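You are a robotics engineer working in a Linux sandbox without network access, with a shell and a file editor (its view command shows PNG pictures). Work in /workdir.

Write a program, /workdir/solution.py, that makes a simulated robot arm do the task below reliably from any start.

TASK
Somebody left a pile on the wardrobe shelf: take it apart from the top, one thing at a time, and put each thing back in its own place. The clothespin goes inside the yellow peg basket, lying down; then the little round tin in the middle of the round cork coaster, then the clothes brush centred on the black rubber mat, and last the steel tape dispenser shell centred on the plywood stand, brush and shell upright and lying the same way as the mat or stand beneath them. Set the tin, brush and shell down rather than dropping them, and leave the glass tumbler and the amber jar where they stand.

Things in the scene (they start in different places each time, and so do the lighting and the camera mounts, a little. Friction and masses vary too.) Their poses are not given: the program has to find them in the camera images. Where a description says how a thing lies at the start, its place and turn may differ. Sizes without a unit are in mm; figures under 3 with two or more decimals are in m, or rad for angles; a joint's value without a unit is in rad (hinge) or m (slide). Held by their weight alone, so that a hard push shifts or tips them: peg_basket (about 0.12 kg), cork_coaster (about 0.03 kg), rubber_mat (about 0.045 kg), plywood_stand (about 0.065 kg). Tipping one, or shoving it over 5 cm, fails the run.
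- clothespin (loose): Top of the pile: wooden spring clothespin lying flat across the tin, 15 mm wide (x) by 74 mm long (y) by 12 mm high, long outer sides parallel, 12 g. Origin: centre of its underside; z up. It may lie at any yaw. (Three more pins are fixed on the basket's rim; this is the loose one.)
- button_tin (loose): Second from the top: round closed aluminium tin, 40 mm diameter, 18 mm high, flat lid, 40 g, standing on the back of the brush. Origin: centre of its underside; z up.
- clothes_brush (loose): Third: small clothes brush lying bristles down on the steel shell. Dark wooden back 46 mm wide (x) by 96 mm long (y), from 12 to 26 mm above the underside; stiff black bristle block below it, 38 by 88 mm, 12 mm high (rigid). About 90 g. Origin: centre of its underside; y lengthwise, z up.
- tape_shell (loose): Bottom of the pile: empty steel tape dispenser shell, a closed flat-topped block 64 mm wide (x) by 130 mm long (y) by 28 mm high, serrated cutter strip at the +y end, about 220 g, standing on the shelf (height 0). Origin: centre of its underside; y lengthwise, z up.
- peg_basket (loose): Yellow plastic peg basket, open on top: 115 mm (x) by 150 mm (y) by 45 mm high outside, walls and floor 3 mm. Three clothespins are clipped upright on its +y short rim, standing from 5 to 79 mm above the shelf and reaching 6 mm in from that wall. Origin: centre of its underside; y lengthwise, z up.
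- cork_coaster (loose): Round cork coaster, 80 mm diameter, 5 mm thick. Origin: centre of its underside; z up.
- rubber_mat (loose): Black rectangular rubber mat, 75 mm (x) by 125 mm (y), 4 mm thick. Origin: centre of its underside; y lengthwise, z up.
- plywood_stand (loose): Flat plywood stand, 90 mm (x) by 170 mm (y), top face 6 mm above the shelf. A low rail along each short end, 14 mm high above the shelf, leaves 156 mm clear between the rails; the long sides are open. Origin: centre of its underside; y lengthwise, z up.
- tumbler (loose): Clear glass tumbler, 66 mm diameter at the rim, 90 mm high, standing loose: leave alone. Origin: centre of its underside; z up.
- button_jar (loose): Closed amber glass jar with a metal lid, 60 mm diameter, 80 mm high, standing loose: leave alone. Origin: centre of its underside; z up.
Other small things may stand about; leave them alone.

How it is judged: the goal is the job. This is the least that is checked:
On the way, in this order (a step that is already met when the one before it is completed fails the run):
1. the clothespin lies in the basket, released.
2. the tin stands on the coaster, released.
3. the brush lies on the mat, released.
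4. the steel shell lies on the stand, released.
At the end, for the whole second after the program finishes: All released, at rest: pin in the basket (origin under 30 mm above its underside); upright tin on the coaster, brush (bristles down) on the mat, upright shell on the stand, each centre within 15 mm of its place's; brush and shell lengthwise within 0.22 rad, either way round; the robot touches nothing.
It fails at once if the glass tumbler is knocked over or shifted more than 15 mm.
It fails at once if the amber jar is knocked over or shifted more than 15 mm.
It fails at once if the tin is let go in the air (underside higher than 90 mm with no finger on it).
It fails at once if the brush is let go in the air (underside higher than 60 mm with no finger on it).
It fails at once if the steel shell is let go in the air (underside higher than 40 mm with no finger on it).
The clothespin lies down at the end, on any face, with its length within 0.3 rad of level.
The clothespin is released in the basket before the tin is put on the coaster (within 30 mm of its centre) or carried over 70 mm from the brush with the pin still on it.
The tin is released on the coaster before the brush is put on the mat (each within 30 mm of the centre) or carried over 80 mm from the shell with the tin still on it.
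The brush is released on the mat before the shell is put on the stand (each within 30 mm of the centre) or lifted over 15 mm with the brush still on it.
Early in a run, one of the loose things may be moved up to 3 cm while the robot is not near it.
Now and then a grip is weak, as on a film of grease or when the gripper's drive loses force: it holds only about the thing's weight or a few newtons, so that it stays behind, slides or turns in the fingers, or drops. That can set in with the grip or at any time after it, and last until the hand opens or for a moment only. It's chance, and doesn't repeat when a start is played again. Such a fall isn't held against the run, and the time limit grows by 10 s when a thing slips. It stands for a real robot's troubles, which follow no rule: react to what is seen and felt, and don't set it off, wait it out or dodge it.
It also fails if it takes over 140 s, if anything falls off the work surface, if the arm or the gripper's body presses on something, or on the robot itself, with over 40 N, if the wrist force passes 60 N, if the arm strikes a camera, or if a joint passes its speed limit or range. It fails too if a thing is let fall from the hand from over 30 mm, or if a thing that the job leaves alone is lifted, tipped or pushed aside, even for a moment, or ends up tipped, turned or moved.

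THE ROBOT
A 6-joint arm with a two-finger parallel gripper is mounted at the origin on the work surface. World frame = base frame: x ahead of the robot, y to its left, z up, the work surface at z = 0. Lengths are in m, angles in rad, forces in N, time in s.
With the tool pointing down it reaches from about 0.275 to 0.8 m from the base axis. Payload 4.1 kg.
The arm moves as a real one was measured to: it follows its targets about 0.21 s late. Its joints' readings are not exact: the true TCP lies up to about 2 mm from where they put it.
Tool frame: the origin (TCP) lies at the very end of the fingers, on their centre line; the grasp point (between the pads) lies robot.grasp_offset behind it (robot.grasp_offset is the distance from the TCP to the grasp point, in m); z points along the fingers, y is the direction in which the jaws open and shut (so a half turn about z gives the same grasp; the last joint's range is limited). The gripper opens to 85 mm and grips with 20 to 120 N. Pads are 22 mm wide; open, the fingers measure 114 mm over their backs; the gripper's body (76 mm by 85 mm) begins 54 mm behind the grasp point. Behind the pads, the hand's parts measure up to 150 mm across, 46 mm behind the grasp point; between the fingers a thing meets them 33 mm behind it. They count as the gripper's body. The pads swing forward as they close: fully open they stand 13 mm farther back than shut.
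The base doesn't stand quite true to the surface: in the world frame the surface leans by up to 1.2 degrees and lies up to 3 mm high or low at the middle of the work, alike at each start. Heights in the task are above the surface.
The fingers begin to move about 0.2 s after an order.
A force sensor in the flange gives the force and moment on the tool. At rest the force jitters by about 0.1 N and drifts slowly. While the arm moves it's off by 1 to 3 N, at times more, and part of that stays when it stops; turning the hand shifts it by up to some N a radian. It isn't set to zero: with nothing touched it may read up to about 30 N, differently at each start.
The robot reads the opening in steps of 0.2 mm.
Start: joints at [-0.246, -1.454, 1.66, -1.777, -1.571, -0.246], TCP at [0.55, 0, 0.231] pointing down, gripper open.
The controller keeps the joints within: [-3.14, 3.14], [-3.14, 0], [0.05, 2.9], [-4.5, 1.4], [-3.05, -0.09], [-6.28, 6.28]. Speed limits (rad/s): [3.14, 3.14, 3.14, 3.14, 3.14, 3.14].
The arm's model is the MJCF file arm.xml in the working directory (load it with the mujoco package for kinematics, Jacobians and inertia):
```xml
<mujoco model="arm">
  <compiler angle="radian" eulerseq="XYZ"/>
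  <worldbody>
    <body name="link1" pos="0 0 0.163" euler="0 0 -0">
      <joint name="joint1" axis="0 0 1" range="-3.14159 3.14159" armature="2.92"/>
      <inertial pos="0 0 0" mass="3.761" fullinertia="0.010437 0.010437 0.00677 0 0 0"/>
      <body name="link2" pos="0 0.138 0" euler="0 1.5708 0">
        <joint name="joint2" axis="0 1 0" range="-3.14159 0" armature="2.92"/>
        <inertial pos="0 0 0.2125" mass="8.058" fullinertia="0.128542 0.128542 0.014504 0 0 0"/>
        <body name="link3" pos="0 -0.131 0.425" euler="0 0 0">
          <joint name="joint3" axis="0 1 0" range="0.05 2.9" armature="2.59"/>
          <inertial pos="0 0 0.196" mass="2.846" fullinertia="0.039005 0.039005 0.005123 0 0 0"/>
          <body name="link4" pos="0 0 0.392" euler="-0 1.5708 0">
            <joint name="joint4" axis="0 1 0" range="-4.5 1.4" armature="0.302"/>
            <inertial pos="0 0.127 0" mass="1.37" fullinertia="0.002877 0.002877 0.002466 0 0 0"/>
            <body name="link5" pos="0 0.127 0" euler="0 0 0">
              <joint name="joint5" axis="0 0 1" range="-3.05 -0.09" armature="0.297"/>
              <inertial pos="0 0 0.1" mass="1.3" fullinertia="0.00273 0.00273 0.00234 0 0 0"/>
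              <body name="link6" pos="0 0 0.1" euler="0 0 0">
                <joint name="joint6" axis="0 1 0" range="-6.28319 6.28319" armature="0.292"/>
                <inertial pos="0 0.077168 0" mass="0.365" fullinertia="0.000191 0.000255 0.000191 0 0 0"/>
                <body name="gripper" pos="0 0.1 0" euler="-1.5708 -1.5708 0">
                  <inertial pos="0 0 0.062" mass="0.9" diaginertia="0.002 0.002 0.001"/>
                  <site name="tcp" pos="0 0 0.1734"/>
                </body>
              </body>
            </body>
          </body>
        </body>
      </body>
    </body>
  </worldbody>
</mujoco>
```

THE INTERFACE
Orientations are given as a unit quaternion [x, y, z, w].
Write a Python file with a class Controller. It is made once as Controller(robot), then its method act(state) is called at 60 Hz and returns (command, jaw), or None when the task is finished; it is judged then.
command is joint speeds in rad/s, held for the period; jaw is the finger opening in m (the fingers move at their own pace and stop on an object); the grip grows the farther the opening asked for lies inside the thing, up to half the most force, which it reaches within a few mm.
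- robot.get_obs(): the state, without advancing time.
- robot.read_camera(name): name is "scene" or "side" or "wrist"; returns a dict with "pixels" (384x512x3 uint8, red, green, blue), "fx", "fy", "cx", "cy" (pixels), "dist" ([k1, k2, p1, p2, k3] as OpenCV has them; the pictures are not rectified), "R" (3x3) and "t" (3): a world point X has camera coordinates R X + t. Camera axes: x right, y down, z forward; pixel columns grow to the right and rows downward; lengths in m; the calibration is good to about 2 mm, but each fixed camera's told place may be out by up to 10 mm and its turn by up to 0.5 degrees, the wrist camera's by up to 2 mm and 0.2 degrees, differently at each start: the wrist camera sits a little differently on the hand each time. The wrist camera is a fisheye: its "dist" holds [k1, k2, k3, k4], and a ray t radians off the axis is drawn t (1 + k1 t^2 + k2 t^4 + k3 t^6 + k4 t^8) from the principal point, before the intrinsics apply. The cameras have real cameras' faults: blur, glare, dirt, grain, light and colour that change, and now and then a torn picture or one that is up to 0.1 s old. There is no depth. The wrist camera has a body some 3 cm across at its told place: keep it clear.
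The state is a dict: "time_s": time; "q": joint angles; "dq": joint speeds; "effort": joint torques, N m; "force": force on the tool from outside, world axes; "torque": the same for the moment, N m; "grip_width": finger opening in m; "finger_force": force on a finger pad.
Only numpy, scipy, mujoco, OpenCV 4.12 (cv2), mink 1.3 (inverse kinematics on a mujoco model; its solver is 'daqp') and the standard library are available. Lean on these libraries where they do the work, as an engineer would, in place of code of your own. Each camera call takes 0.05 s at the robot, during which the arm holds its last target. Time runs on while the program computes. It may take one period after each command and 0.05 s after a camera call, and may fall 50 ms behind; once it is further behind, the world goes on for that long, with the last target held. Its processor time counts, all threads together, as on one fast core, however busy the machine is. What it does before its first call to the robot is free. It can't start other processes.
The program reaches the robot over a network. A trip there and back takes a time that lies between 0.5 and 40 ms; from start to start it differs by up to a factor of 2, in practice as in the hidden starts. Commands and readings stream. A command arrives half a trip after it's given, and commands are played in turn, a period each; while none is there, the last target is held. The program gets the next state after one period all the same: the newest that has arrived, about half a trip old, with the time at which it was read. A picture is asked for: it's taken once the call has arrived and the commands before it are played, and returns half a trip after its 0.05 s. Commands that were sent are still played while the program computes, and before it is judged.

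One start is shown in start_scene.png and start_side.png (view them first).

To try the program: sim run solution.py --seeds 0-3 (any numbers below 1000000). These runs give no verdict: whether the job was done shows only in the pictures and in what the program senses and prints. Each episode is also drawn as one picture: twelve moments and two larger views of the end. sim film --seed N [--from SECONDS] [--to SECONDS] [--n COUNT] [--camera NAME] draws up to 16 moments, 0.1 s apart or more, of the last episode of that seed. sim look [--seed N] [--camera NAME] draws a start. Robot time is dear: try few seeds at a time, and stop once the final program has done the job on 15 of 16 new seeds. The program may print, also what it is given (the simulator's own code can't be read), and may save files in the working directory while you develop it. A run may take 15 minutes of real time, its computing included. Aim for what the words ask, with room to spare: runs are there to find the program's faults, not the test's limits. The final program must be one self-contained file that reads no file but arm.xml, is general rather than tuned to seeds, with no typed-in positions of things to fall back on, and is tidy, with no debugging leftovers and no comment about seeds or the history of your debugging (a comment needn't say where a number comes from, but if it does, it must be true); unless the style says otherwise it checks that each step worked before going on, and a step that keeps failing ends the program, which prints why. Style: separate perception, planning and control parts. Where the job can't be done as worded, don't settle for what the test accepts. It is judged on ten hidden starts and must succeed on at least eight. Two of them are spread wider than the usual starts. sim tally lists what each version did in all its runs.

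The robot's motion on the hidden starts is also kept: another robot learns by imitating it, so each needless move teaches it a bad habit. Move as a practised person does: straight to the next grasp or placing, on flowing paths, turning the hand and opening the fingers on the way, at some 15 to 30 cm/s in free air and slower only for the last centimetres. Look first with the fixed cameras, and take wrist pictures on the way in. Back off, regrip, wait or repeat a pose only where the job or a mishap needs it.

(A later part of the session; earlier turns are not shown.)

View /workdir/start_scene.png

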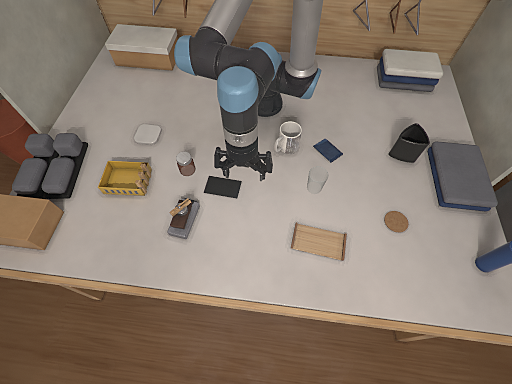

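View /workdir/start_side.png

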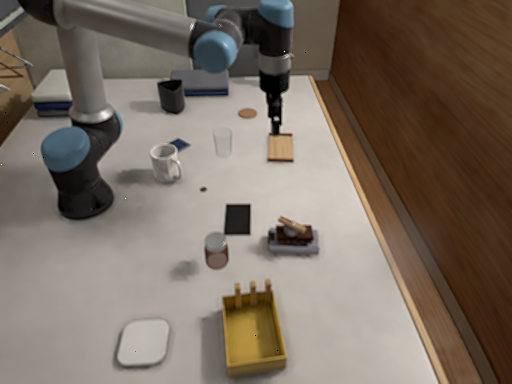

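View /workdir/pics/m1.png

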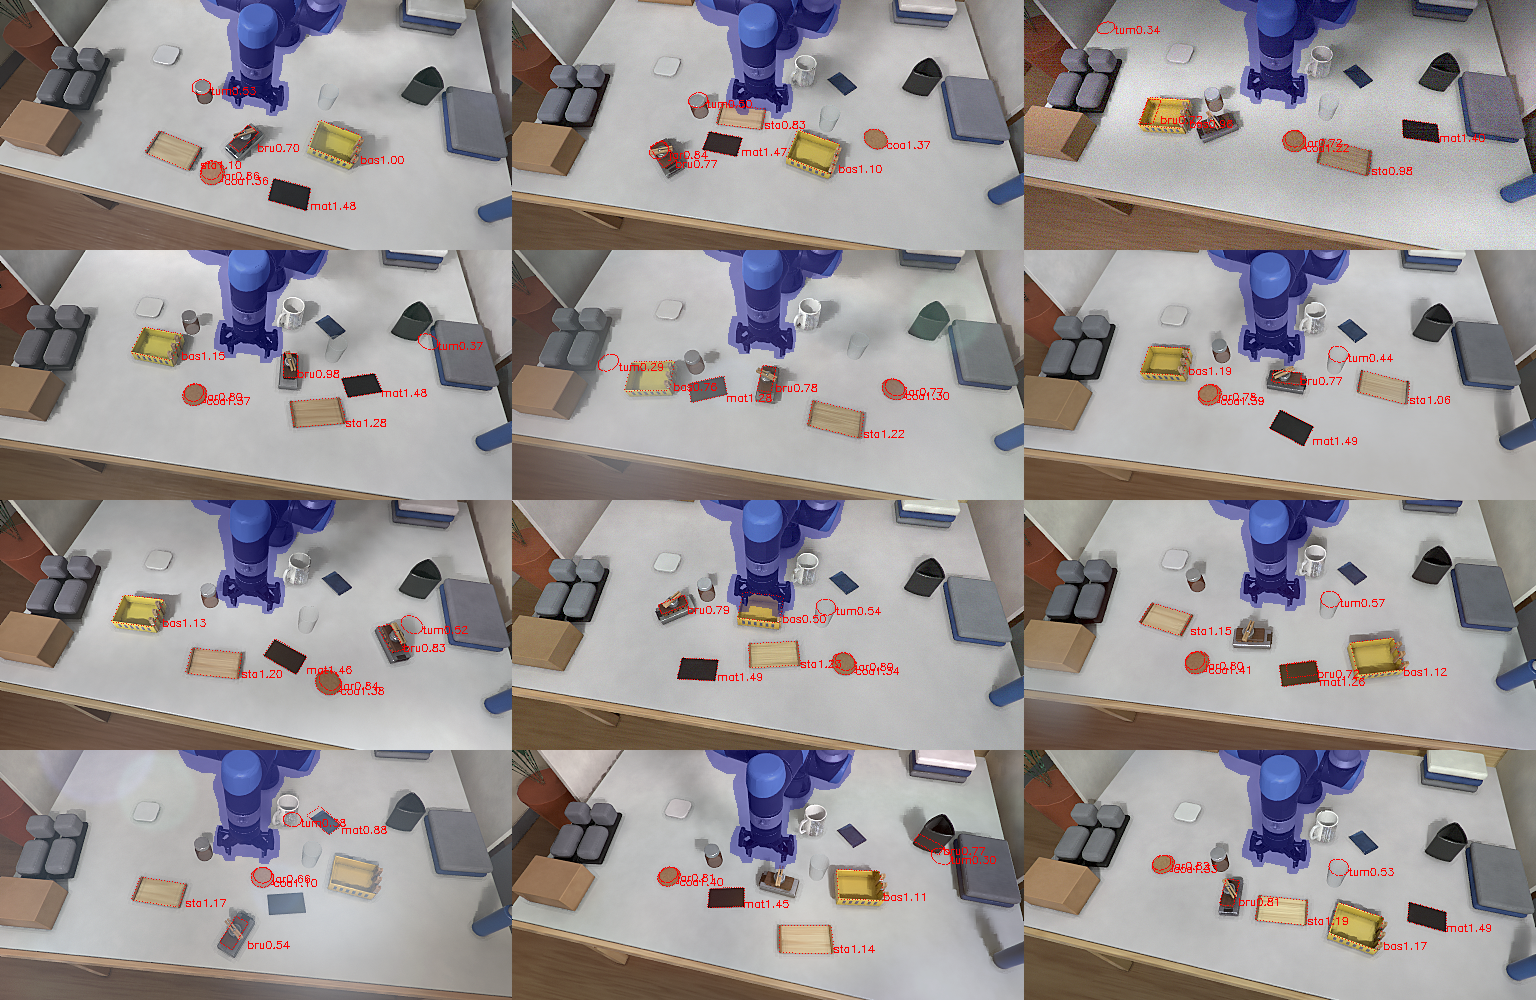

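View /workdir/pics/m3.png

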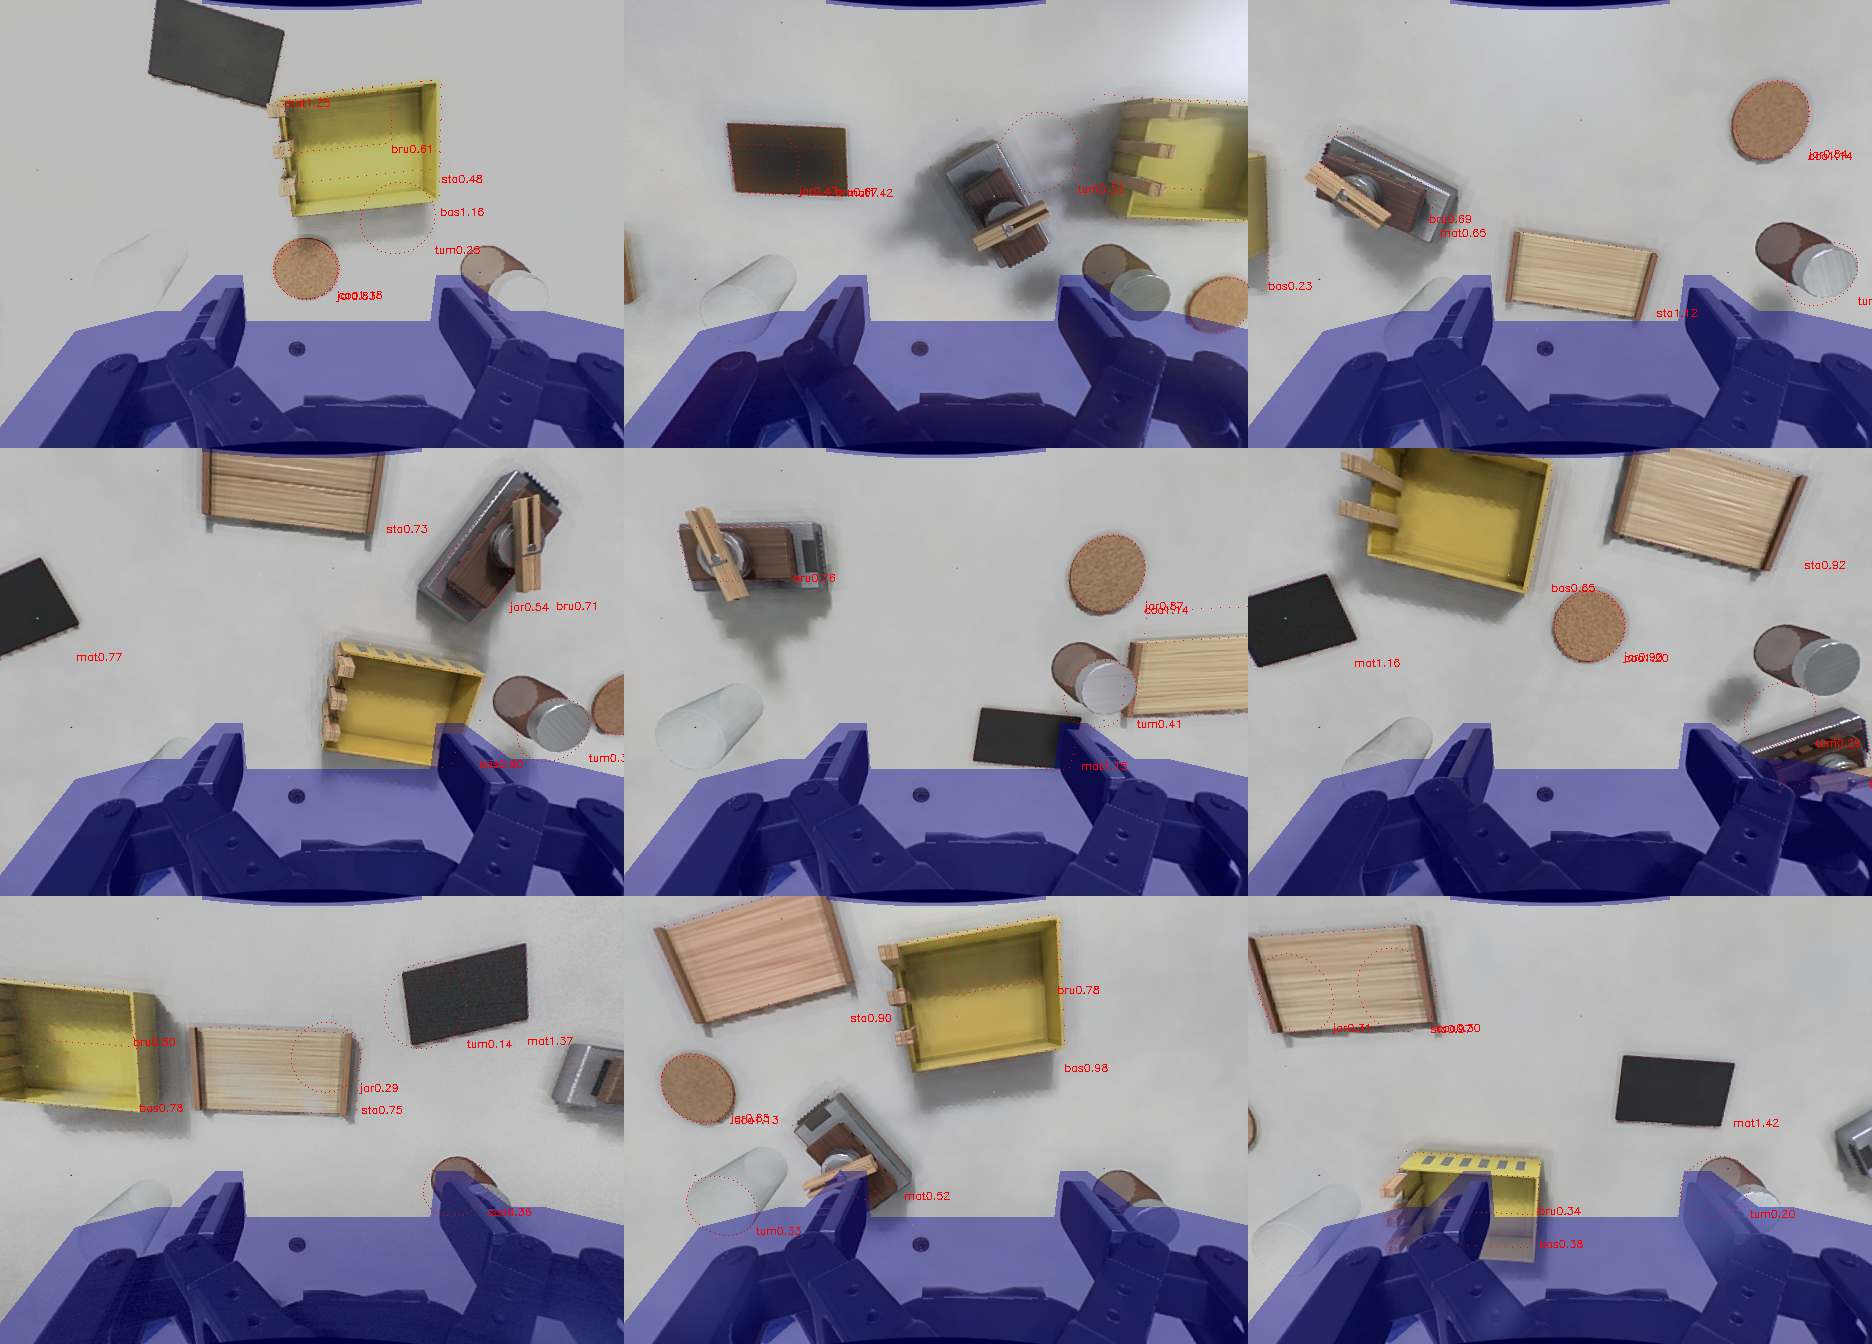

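```bash
cd /workdir; python - <<'E'
s=open('dev/p1_head.py').read()
s=s.replace("""    hulls = [piece(0.038, [(y, z) for y in (-0.043, 0.043) for z in (-0.085, -0.11)])]
""","""    hulls = [np.vstack([piece(0.018, [(-0.03, -0.08), (0.03, -0.08)]),
                        piece(0.038, [(-0.043, -0.115), (0.043, -0.115)])])]
""").replace("(0.07, -0.1), (0.005, -0.1)]","(0.07, -0.1), (0.01, -0.09)]")
s=s.replace("0.080, 'amber'","0.080, 'any'").replace("0.090, 'glass'","0.090, 'any'")
open('dev/p1_head.py','w').write(s)
s=open('dev/p2_view.py').read()
s=s.replace("""    if colour == 'amber':
        return ramp(red, 0.01, 0.08)
""","").replace("""    if colour == 'steel':
        return ramp(light, 0.95, 0.65) * ramp(warm, 0.14, 0.05)
    return ramp(np.abs(light - 1), 0.01, 0.08) * ramp(np.abs(warm), 0.08, 0.03) * ramp(light, 0.6, 0.8)
""","""    if colour == 'steel':
        return ramp(light, 0.95, 0.65) * ramp(warm, 0.14, 0.05)
    return ramp(np.abs(light - 1) + 2 * np.abs(red), 0.02, 0.2)
""").replace("return ramp(warm - 2.2 * red, 0.04, 0.25)","return ramp(warm - 2.2 * red, 0.02, 0.22)")
s=s.replace("""        du, dv = (self""","""        weights = np.r_[np.where(facing, 0.5, 1.0), np.full(facing.sum(), 0.5)]
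        if shape.round and shape.top > shape.width:
            rims = np.flatnonzero(facing != np.roll(facing, 1))
            walls = np.linspace(bottom[rims], top[rims], 14).reshape(-1, 3)
            points = np.vstack([points, walls])
            tangents = np.vstack([tangents, np.tile(rotation[:, 2], (len(walls), 1))])
            weights = np.r_[weights, np.ones(len(walls))]
        weights /= weights.sum()
        du, dv = (self""").replace("""        weights = np.r_[np.where(facing, 0.5, 1.0), np.full(facing.sum(), 0.5)] / len(top)
""","")
open('dev/p2_view.py','w').write(s)
E
cat > dev/t2.py <<'E'
exec(open('dev/t1.py').read().split("if __name__")[0])
def vote(V,name,taken):
    sh=SHAPES[name];b=BASE.get(name,0);cands=[]
    for n,v in V.items():
        for p in colour_spots(v,sh,b,3):
            if all(SHAPES[k].distance(q,p)>.015 for k,q in taken.items()) and all(np.linalg.norm(p-c)>.03 for c in cands): cands.append(p)
    out=[]
    for p in cands:
        F={n:fit_shape(v,sh,np.r_[p,0],b,.03,np.pi/2) for n,v in V.items() if v.seen_share(sh,np.r_[p,b],np.eye(3))>.3}
        sc=sum(f.score for f in F.values());se=sum(f.seen for f in F.values())
        if name=='brush':
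            G={n:fit_shape(V[n],SHAPES['shell'],f.pose,0,.015,.4) for n,f in F.items()}
            H={n:fit_shape(V[n],SHAPES['pin'],f.pose,.072,.02,np.pi/2) for n,f in F.items()}
            sc=(sc+sum(f.score for f in G.values())+sum(f.score for f in H.values()))/3
            F=H
        out.append((sc/(se+.4),p,F))
    return sorted(out,key=lambda o:-o[0])
for s in range(24):
    d=pickle.load(open('data/s%d.pkl'%s,'rb'));t=time.process_time();V=views(d);taken={}
    for name in('basket','stand','coaster','mat','brush'):
        o=vote(V,name,taken);F=o[0][2];taken[name]=max(F.values(),key=lambda f:f.score).pose
        r=[a[0] for a in o if np.linalg.norm(a[1]-o[0][1])>.06]
        print(s,name,len(o),'%.2f/%.2f'%(o[0][0],r[0] if r else 0),' | '.join('%s %4.0f %4.0f %5.2f q%.2f s%.1f'%(n[:2],*f.pose[:2]*1e3,wrap(f.pose[2]),f.quality,f.seen) for n,f in F.items()))
    print(time.process_time()-t)
E
OMP_NUM_THREADS=1 python dev/t2.py
```

```text
0 basket 3 0.94/0.35 sc  589  -32 -1.45 q1.01 s1.0 | si  596  -42 -1.50 q1.00 s1.0 | wr  596  -36 -1.46 q1.17 s1.0
0 stand 4 0.96/0.31 sc  498 -474  1.53 q1.09 s1.0 | si  505 -467  1.53 q1.22 s1.0
0 coaster 2 1.03/0.38 sc  446   20  0.00 q1.10 s0.8 | si  452   17  0.00 q1.24 s1.0 | wr  452   19  0.00 q1.18 s1.0
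0 mat 6 1.12/0.70 sc  684  110  1.32 q1.42 s1.0 | si  690  106  1.35 q1.04 s1.0 | wr  688  108  1.31 q1.36 s0.9
0 brush 2 0.63/0.38 sc  423  459 -0.82 q0.93 s1.0 | si  438  442 -0.88 q0.68 s1.0
1.030142941
1 basket 4 0.93/0.32 sc  595 -257  1.52 q1.14 s1.0 | si  588 -269  1.52 q1.17 s1.0 | wr  585 -234  1.54 q0.84 s0.8
1 stand 4 1.01/0.34 sc  472  463  1.47 q1.23 s1.0 | si  470  453  1.44 q1.19 s1.0
1 coaster 2 1.12/0.39 sc  415 -346  0.00 q1.34 s1.0 | si  406 -356  0.00 q1.31 s1.0 | wr  399 -349  0.00 q1.17 s0.5
1 mat 5 1.26/0.67 sc  590  173  1.52 q1.48 s1.0 | si  585  159  1.52 q1.37 s1.0 | wr  583  172  1.53 q1.42 s1.0
1 brush 4 0.61/0.43 sc  542  -56 -1.11 q0.96 s1.0 | si  537  -70 -1.07 q1.01 s1.0 | wr  532  -56 -1.08 q0.92 s1.0
1.419092176
2 basket 4 0.93/0.55 sc  548  431  1.35 q1.16 s1.0 | si  557  429  1.32 q1.25 s0.5
2 stand 3 0.98/0.44 sc  447   -3  1.41 q1.14 s0.9 | si  456    7  1.42 q1.09 s1.0 | wr  444  -13  1.41 q1.12 s1.0
2 coaster 3 1.13/0.37 sc  629 -197  0.00 q1.39 s1.0 | si  637 -201  0.00 q1.31 s1.0 | wr  624 -210  0.00 q1.14 s1.0
2 mat 7 1.13/0.72 sc  507 -482 -1.47 q1.31 s1.0 | si  512 -492 -1.47 q1.39 s1.0
2 brush 5 0.67/0.45 sc  561  213  0.87 q1.02 s1.0 | si  550  182  1.29 q0.73 s0.6 | wr  560  201  0.85 q1.01 s1.0
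1.5050068099999994
3 basket 4 0.93/0.41 sc  482  -81  1.40 q1.19 s0.8 | si  480  -95  1.39 q1.06 s1.0 | wr  476  -82  1.39 q0.96 s0.9
3 stand 2 1.11/0.31 sc  714   33  1.48 q1.31 s1.0 | si  714   27  1.46 q1.23 s1.0 | wr  712   31  1.46 q1.30 s0.6
3 coaster 1 1.14/0.00 sc  476 -366  0.00 q1.41 s1.0 | si  474 -370  0.00 q1.29 s1.0 | wr  468 -369  0.00 q1.18 s0.5
3 mat 9 0.99/0.70 sc  583  340 -1.20 q1.02 s1.0 | si  584  324 -1.20 q1.26 s0.7 | wr  579  340 -1.22 q1.32 s0.6
3 brush 3 0.60/0.43 sc  650 -163  0.22 q0.92 s1.0 | si  628 -172 -0.22 q0.47 s1.0 | wr  644 -166  0.21 q1.11 s1.0
1.3102114040000004
4 basket 4 0.91/0.35 sc  494  494  1.42 q1.17 s1.0 | si  494  482  1.40 q1.06 s0.7
4 stand 4 0.94/0.32 sc  500 -303 -1.50 q1.20 s1.0 | si  501 -292 -1.51 q0.99 s1.0 | wr  505 -299 -1.51 q1.02 s0.7
4 coaster 4 1.11/0.36 sc  614 -170  0.00 q1.39 s1.0 | si  615 -174  0.00 q1.23 s1.0 | wr  617 -169  0.00 q1.14 s1.0
4 mat 6 1.12/0.68 sc  413 -100  1.46 q1.34 s0.6 | si  416 -106  1.46 q1.17 s1.0 | wr  421 -101  1.46 q1.44 s0.8
4 brush 3 0.58/0.34 sc  631  198  0.30 q0.97 s1.0 | si  623  153 -0.30 q0.32 s1.0 | wr  635  192  0.27 q0.97 s1.0
1.386619811
5 basket 4 0.91/0.37 sc  675  104  1.35 q0.89 s1.0 | si  670  113  1.35 q1.15 s1.0 | wr  675  104  1.33 q1.11 s0.6
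5 stand 3 0.89/0.29 sc  687 -137  1.37 q1.04 s1.0 | si  683 -122  1.35 q0.91 s1.0 | wr  685 -135  1.35 q1.11 s0.8
5 coaster 2 1.03/0.32 sc  564  -23  0.00 q1.18 s1.0 | si  560  -15  0.00 q1.13 s1.0 | wr  562  -20  0.00 q1.20 s1.0
5 mat 5 1.20/0.66 sc  565  309 -1.29 q1.40 s1.0 | si  564  317 -1.32 q1.30 s0.6 | wr  568  309 -1.31 q1.46 s0.8
5 brush 3 0.66/0.00 sc  417 -297 -1.32 q1.02 s1.0 | si  414 -291 -1.34 q1.07 s1.0 | wr  438 -253 -1.26 q0.48 s0.5
1.3048087640000006
6 basket 3 0.94/0.31 sc  600  259  1.49 q1.11 s1.0 | si  602  258  1.47 q1.05 s0.9 | wr  597  256  1.47 q1.09 s0.8
6 stand 4 0.84/0.37 sc  573   60  1.53 q1.06 s1.0 | si  572   58  1.53 q1.05 s1.0 | wr  566   46  1.54 q0.75 s1.0
6 coaster 2 0.97/0.45 sc  549  446  0.00 q1.21 s1.0 | si  551  447  0.00 q1.20 s0.6
6 mat 4 1.21/0.70 sc  654 -145 -1.35 q1.46 s1.0 | si  652 -140 -1.35 q1.30 s1.0 | wr  644 -149 -1.35 q1.37 s1.0
6 brush 4 0.56/0.40 sc  571 -335  0.34 q0.97 s1.0 | si  567 -326  0.29 q0.76 s1.0 | wr  587 -265 -0.11 q0.84 s0.3
1.2865859130000015
7 basket 3 0.95/0.34 sc  636  -21 -1.40 q1.17 s1.0 | si  636  -26 -1.40 q1.01 s1.0 | wr  641  -29 -1.40 q1.05 s1.0
7 stand 2 0.95/0.31 sc  677  195 -1.32 q1.20 s1.0 | si  673  201 -1.34 q1.02 s1.0 | wr  681  190 -1.33 q1.03 s0.9
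7 coaster 2 1.10/0.44 sc  542  285  0.00 q1.38 s1.0 | si  538  281  0.00 q1.24 s0.9 | wr  546  277  0.00 q1.13 s1.0
7 mat 6 1.20/0.70 sc  503 -455 -1.52 q1.48 s1.0 | si  507 -456 -1.52 q1.40 s1.0
7 brush 3 0.66/0.40 sc  471  110 -1.13 q1.11 s1.0 | si  472  109 -1.12 q0.93 s1.0 | wr  476  107 -1.17 q0.89 s0.7
1.162118949
8 basket 3 0.98/0.31 sc  421  102  1.50 q1.30 s0.8 | si  407   95  1.48 q1.07 s1.0 | wr  406  113  1.50 q1.08 s0.5
8 stand 2 0.92/0.33 sc  671  228 -1.50 q1.13 s1.0 | si  656  220 -1.50 q0.99 s0.9 | wr  658  233 -1.51 q1.01 s1.0
8 coaster 4 1.07/0.44 sc  522  401  0.00 q1.37 s1.0 | si  506  388  0.00 q1.19 s1.0
8 mat 5 1.25/0.77 sc  557 -118  1.50 q1.48 s1.0 | si  544 -130  1.50 q1.36 s1.0 | wr  542 -117  1.50 q1.42 s1.0
8 brush 4 0.62/0.36 sc  527 -388  0.34 q0.94 s1.0 | si  512 -398  0.29 q0.96 s1.0
1.1310981190000007
9 basket 4 0.83/0.38 sc  597  218 -1.35 q1.02 s1.0 | si  589  212 -1.35 q0.96 s0.9 | wr  601  210 -1.36 q0.85 s1.0
9 stand 3 0.96/0.35 sc  535 -347 -1.43 q1.16 s1.0 | si  530 -345 -1.45 q1.14 s1.0 | wr  534 -352 -1.43 q0.99 s0.5
9 coaster 2 1.09/0.39 sc  701  -97  0.00 q1.35 s1.0 | si  696 -101  0.00 q1.25 s1.0 | wr  701 -105  0.00 q1.09 s0.8
9 mat 5 1.24/0.78 sc  391  329 -1.35 q1.48 s1.0 | si  387  328 -1.35 q1.34 s1.0 | wr  397  322 -1.36 q1.46 s0.8
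9 brush 3 0.71/0.37 sc  507  -66 -1.07 q1.07 s1.0 | si  505  -73 -1.03 q0.89 s1.0 | wr  509  -73 -1.05 q1.12 s1.0
1.1900977159999986
10 basket 6 0.90/0.37 sc  573  353 -1.40 q1.19 s1.0 | si  567  367 -1.40 q0.98 s0.5 | wr  574  312 -1.41 q0.96 s0.5
10 stand 3 0.99/0.33 sc  695   75 -1.37 q1.23 s1.0 | si  686   90 -1.37 q1.05 s1.0 | wr  688   68 -1.37 q1.14 s0.8
10 coaster 2 1.11/0.39 sc  443   33  0.00 q1.35 s0.8 | si  434   42  0.00 q1.29 s1.0 | wr  436   26  0.00 q1.18 s1.0
10 mat 4 1.23/0.74 sc  599 -277 -1.23 q1.48 s1.0 | si  593 -273 -1.23 q1.28 s1.0 | wr  592 -284 -1.23 q1.47 s0.7
10 brush 4 0.66/0.39 sc  610  -32  0.40 q1.04 s1.0 | si  602  -27  0.39 q0.69 s1.0 | wr  602  -41  0.40 q1.11 s1.0
1.4034322669999995
11 basket 2 1.01/0.39 sc  684 -193  1.40 q1.19 s1.0 | si  690 -185  1.40 q1.16 s1.0 | wr  685 -189  1.42 q1.12 s0.6
11 stand 5 0.90/0.36 sc  451 -111 -1.53 q1.18 s0.8 | si  454  -91 -1.55 q0.89 s1.0 | wr  452 -106 -1.55 q1.06 s0.9
11 coaster 5 1.11/0.38 sc  471 -422  0.00 q1.39 s1.0 | si  476 -413  0.00 q1.27 s1.0
11 mat 4 1.23/0.75 sc  515  302 -1.35 q1.49 s1.0 | si  519  315 -1.35 q1.29 s0.9 | wr  520  305 -1.35 q1.41 s0.9
11 brush 3 0.65/0.38 sc  564   32  0.79 q1.05 s1.0 | si  571   44  0.80 q0.82 s1.0 | wr  565   35  0.76 q1.17 s1.0
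1.2187421360000013
12 basket 3 0.94/0.37 sc  506  265  1.38 q1.03 s1.0 | si  485  273  1.38 q1.11 s1.0 | wr  499  270  1.36 q1.09 s0.8
12 stand 3 0.96/0.38 sc  644 -266  1.40 q1.10 s1.0 | si  632 -256  1.43 q1.11 s1.0 | wr  636 -274  1.41 q1.12 s0.7
12 coaster 3 1.11/0.39 sc  692 -111  0.00 q1.36 s1.0 | si  678 -105  0.00 q1.28 s1.0 | wr  685 -114  0.00 q1.15 s1.0
12 mat 4 1.21/0.59 sc  703  149  1.53 q1.48 s1.0 | si  686  156  1.55 q1.37 s1.0 | wr  696  148  1.51 q1.29 s0.8
12 brush 3 0.70/0.40 sc  561  -33 -0.99 q0.90 s1.0 | si  546  -30 -0.95 q0.99 s1.0 | wr  554  -35 -0.98 q1.05 s1.0
1.1501320269999997
13 basket 2 0.95/0.19 sc  559  174  1.32 q1.11 s1.0 | si  555  179  1.32 q1.19 s0.9 | wr  561  171  1.31 q0.96 s1.0
13 stand 3 0.93/0.34 sc  434  -96  1.55 q1.16 s0.8 | si  429  -87  1.57 q1.03 s1.0 | wr  434 -100  1.56 q1.04 s0.8
13 coaster 1 1.11/0.00 sc  462  393  0.00 q1.37 s1.0 | si  455  398  0.00 q1.25 s1.0 | wr  463  391  0.00 q1.21 s0.4
13 mat 4 1.29/0.72 sc  554 -140  1.50 q1.47 s1.0 | si  552 -140  1.49 q1.42 s1.0 | wr  554 -145  1.49 q1.48 s1.0
13 brush 3 0.62/0.37 sc  642 -310 -1.21 q1.05 s1.0 | si  643 -312 -1.14 q0.94 s1.0
0.952430096999997
14 basket 5 0.83/0.53 sc  541 -382 -1.47 q0.97 s1.0 | si  536 -400 -1.45 q1.02 s1.0
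14 stand 3 0.89/0.36 sc  579  247  1.48 q0.98 s1.0 | si  576  229  1.44 q1.11 s0.9 | wr  579  240  1.46 q0.95 s1.0
14 coaster 1 1.06/0.00 sc  549   73  0.00 q1.22 s1.0 | si  545   53  0.00 q1.19 s1.0 | wr  548   64  0.00 q1.20 s1.0
14 mat 3 1.13/0.68 sc  428  507 -1.55 q1.40 s1.0 | si  427  483 -1.56 q1.31 s1.0
14 brush 3 0.58/0.31 sc  558 -199  0.86 q0.79 s1.0 | si  553 -215  0.79 q0.89 s1.0 | wr  552 -209  0.79 q0.95 s1.0
1.1409132530000008
15 basket 4 1.00/0.35 sc  428 -346  1.50 q1.18 s1.0 | si  423 -352  1.50 q1.23 s1.0
15 stand 3 0.98/0.25 sc  592  235 -1.35 q1.28 s1.0 | si  590  231 -1.37 q1.21 s0.8 | wr  590  235 -1.36 q0.88 s1.0
15 coaster 2 1.13/0.26 sc  586 -177  0.00 q1.37 s1.0 | si  584 -181  0.00 q1.30 s1.0 | wr  582 -179  0.00 q1.17 s1.0
15 mat 4 1.22/0.68 sc  468  385 -1.26 q1.48 s1.0 | si  465  380 -1.26 q1.33 s1.0 | wr  467  386 -1.27 q1.46 s0.5
15 brush 4 0.57/0.42 sc  455  127  0.38 q0.96 s1.0 | si  451  119  0.41 q0.47 s1.0 | wr  473  134 -0.03 q0.62 s0.7
1.212548088000002
16 basket 4 0.77/0.49 sc  576 -385 -1.40 q0.82 s1.0 | si  571 -407 -1.40 q1.03 s1.0
16 stand 5 1.00/0.37 sc  624  249  1.46 q1.22 s1.0 | si  618  239  1.49 q1.22 s0.9 | wr  617  242  1.46 q1.01 s1.0
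16 coaster 2 1.07/0.33 sc  485  443  0.00 q1.30 s1.0 | si  476  426  0.00 q1.27 s1.0
16 mat 5 1.19/0.54 sc  577 -190 -1.17 q1.28 s1.0 | si  572 -208 -1.17 q1.28 s1.0 | wr  566 -203 -1.19 q1.48 s1.0
16 brush 6 0.69/0.33 sc  534    9  1.21 q1.03 s1.0 | si  527   -7  1.22 q0.90 s1.0 | wr  522   -0  1.19 q1.11 s1.0
1.7359212369999995
17 basket 4 0.92/0.58 sc  484 -395 -1.50 q1.22 s1.0 | si  470 -401 -1.54 q0.97 s1.0
17 stand 2 0.88/0.26 sc  474  380  1.40 q1.06 s1.0 | si  462  379  1.42 q1.00 s1.0 | wr  471  375  1.40 q0.97 s0.5
17 coaster 2 1.10/0.34 sc  577 -219  0.00 q1.39 s1.0 | si  565 -224  0.00 q1.13 s1.0 | wr  567 -224  0.00 q1.22 s1.0
17 mat 4 1.21/0.68 sc  660   75  1.20 q1.49 s1.0 | si  647   69  1.20 q1.20 s1.0 | wr  653   71  1.19 q1.41 s1.0
17 brush 4 0.64/0.61 sc  500   30 -1.00 q1.04 s1.0 | si  487   25 -0.95 q0.64 s1.0 | wr  492   28 -1.00 q1.09 s1.0
1.2253819089999993
18 basket 5 0.97/0.54 sc  514 -406 -1.52 q1.16 s1.0 | si  506 -409 -1.54 q1.17 s1.0
18 stand 3 0.88/0.31 sc  644 -105 -1.50 q1.20 s1.0 | si  636  -92 -1.50 q0.88 s1.0 | wr  633 -102 -1.51 q0.90 s1.0
18 coaster 3 1.07/0.41 sc  644  265  0.00 q1.38 s1.0 | si  635  279  0.00 q1.31 s0.7 | wr  635  258  0.00 q0.99 s1.0
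18 mat 4 1.22/0.78 sc  577  119  1.17 q1.46 s1.0 | si  570  131  1.20 q1.37 s1.0 | wr  568  113  1.18 q1.33 s1.0
18 brush 3 0.63/0.35 sc  470  464  0.39 q1.05 s1.0 | si  454  474  0.15 q0.71 s1.0
0.8896964589999996
19 basket 4 0.92/0.39 sc  415  -26 -1.55 q1.27 s0.4 | si  424  -35 -1.57 q1.14 s1.0 | wr  420  -28 -1.55 q0.91 s1.0
19 stand 2 1.04/0.28 sc  573   48 -1.35 q1.23 s1.0 | si  581   49 -1.37 q1.18 s1.0 | wr  580   43 -1.37 q1.13 s1.0
19 coaster 2 1.05/0.38 sc  568  283  0.00 q1.34 s1.0 | si  577  279  0.00 q1.25 s0.7 | wr  577  277  0.00 q1.04 s1.0
19 mat 5 1.24/0.69 sc  666 -192 -1.46 q1.49 s1.0 | si  676 -196 -1.47 q1.39 s1.0 | wr  668 -198 -1.48 q1.34 s1.0
19 brush 2 0.62/0.00 sc  456 -332 -0.53 q1.00 s1.0 | si  466 -336 -0.43 q0.85 s1.0
0.563041179999999
20 basket 6 0.87/0.85 sc  596  337 -1.35 q1.16 s1.0 | si  590  327 -1.32 q0.96 s0.6 | wr  576  318  0.24 q0.87 s0.5
20 stand 3 0.96/0.65 sc  516 -409  1.37 q1.15 s1.0 | si  517 -416  1.37 q1.16 s1.0
20 coaster 3 1.13/0.42 sc  668 -252  0.00 q1.41 s1.0 | si  667 -256  0.00 q1.28 s1.0 | wr  662 -248  0.00 q1.16 s1.0
20 mat 6 1.17/0.69 sc  667   94 -1.32 q1.26 s1.0 | si  662   87 -1.32 q1.36 s1.0 | wr  662   97 -1.33 q1.35 s1.0
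20 brush 2 0.69/0.32 sc  568  -86 -0.22 q0.99 s1.0 | si  565  -93 -0.20 q0.80 s1.0 | wr  563  -82 -0.20 q1.04 s1.0
0.6934307660000023
21 basket 6 0.71/0.34 sc  473  360  1.38 q0.62 s1.0 | si  471  339  1.35 q0.89 s1.0 | wr  479  356  1.36 q1.19 s0.4
21 stand 3 0.87/0.29 sc  584 -313  1.50 q1.17 s1.0 | si  578 -311  1.48 q0.75 s1.0 | wr  583 -308  1.50 q1.16 s0.6
21 coaster 2 1.02/0.20 sc  492   43  0.00 q1.09 s1.0 | si  489   32  0.00 q1.14 s1.0 | wr  494   42  0.00 q1.24 s1.0
21 mat 6 1.11/0.63 sc  586  132 -1.41 q1.09 s1.0 | si  580  120 -1.41 q1.28 s1.0 | wr  587  130 -1.42 q1.40 s1.0
21 brush 5 0.61/0.40 sc  716  -25  0.79 q0.99 s1.0 | si  709  -39  0.78 q0.79 s1.0 | wr  716  -27  0.76 q1.13 s0.4
0.9983261979999973
22 basket 3 0.97/0.39 sc  458  312 -1.40 q1.16 s1.0 | si  461  310 -1.42 q1.07 s1.0 | wr  466  304 -1.42 q1.11 s0.7
22 stand 3 0.93/0.39 sc  672  164 -1.37 q1.14 s1.0 | si  676  176 -1.37 q0.99 s1.0 | wr  682  146 -1.37 q1.05 s0.9
22 coaster 3 1.13/0.37 sc  544 -358  0.00 q1.40 s1.0 | si  549 -364  0.00 q1.31 s1.0 | wr  549 -367  0.00 q1.16 s0.3
22 mat 6 1.25/0.75 sc  582 -130 -1.32 q1.45 s1.0 | si  587 -133 -1.33 q1.38 s1.0 | wr  587 -137 -1.34 q1.42 s1.0
22 brush 3 0.67/0.38 sc  508   41  0.00 q1.06 s0.8 | si  504   40 -0.02 q0.88 s1.0 | wr  507   34  0.02 q0.96 s1.0
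0.7408732539999967
23 basket 7 1.04/0.41 sc  592  272  1.42 q1.20 s1.0 | si  580  254  1.40 q1.17 s0.9 | wr  596  267  1.41 q1.23 s0.7
23 stand 5 0.80/0.35 sc  577   29 -1.46 q1.19 s1.0 | si  566   30 -1.44 q0.93 s1.0 | wr  578   23 -1.45 q0.59 s1.0
23 coaster 4 1.05/0.39 sc  493 -435  0.00 q1.33 s1.0 | si  489 -449  0.00 q1.18 s1.0
23 mat 6 1.18/0.72 sc  491  509  1.49 q1.49 s1.0 | si  475  497  1.49 q1.34 s1.0
23 brush 5 0.66/0.41 sc  572 -147  0.81 q1.00 s1.0 | si  566 -157  0.89 q0.63 s1.0 | wr  573 -154  0.80 q0.81 s1.0
1.0588680870000005
```

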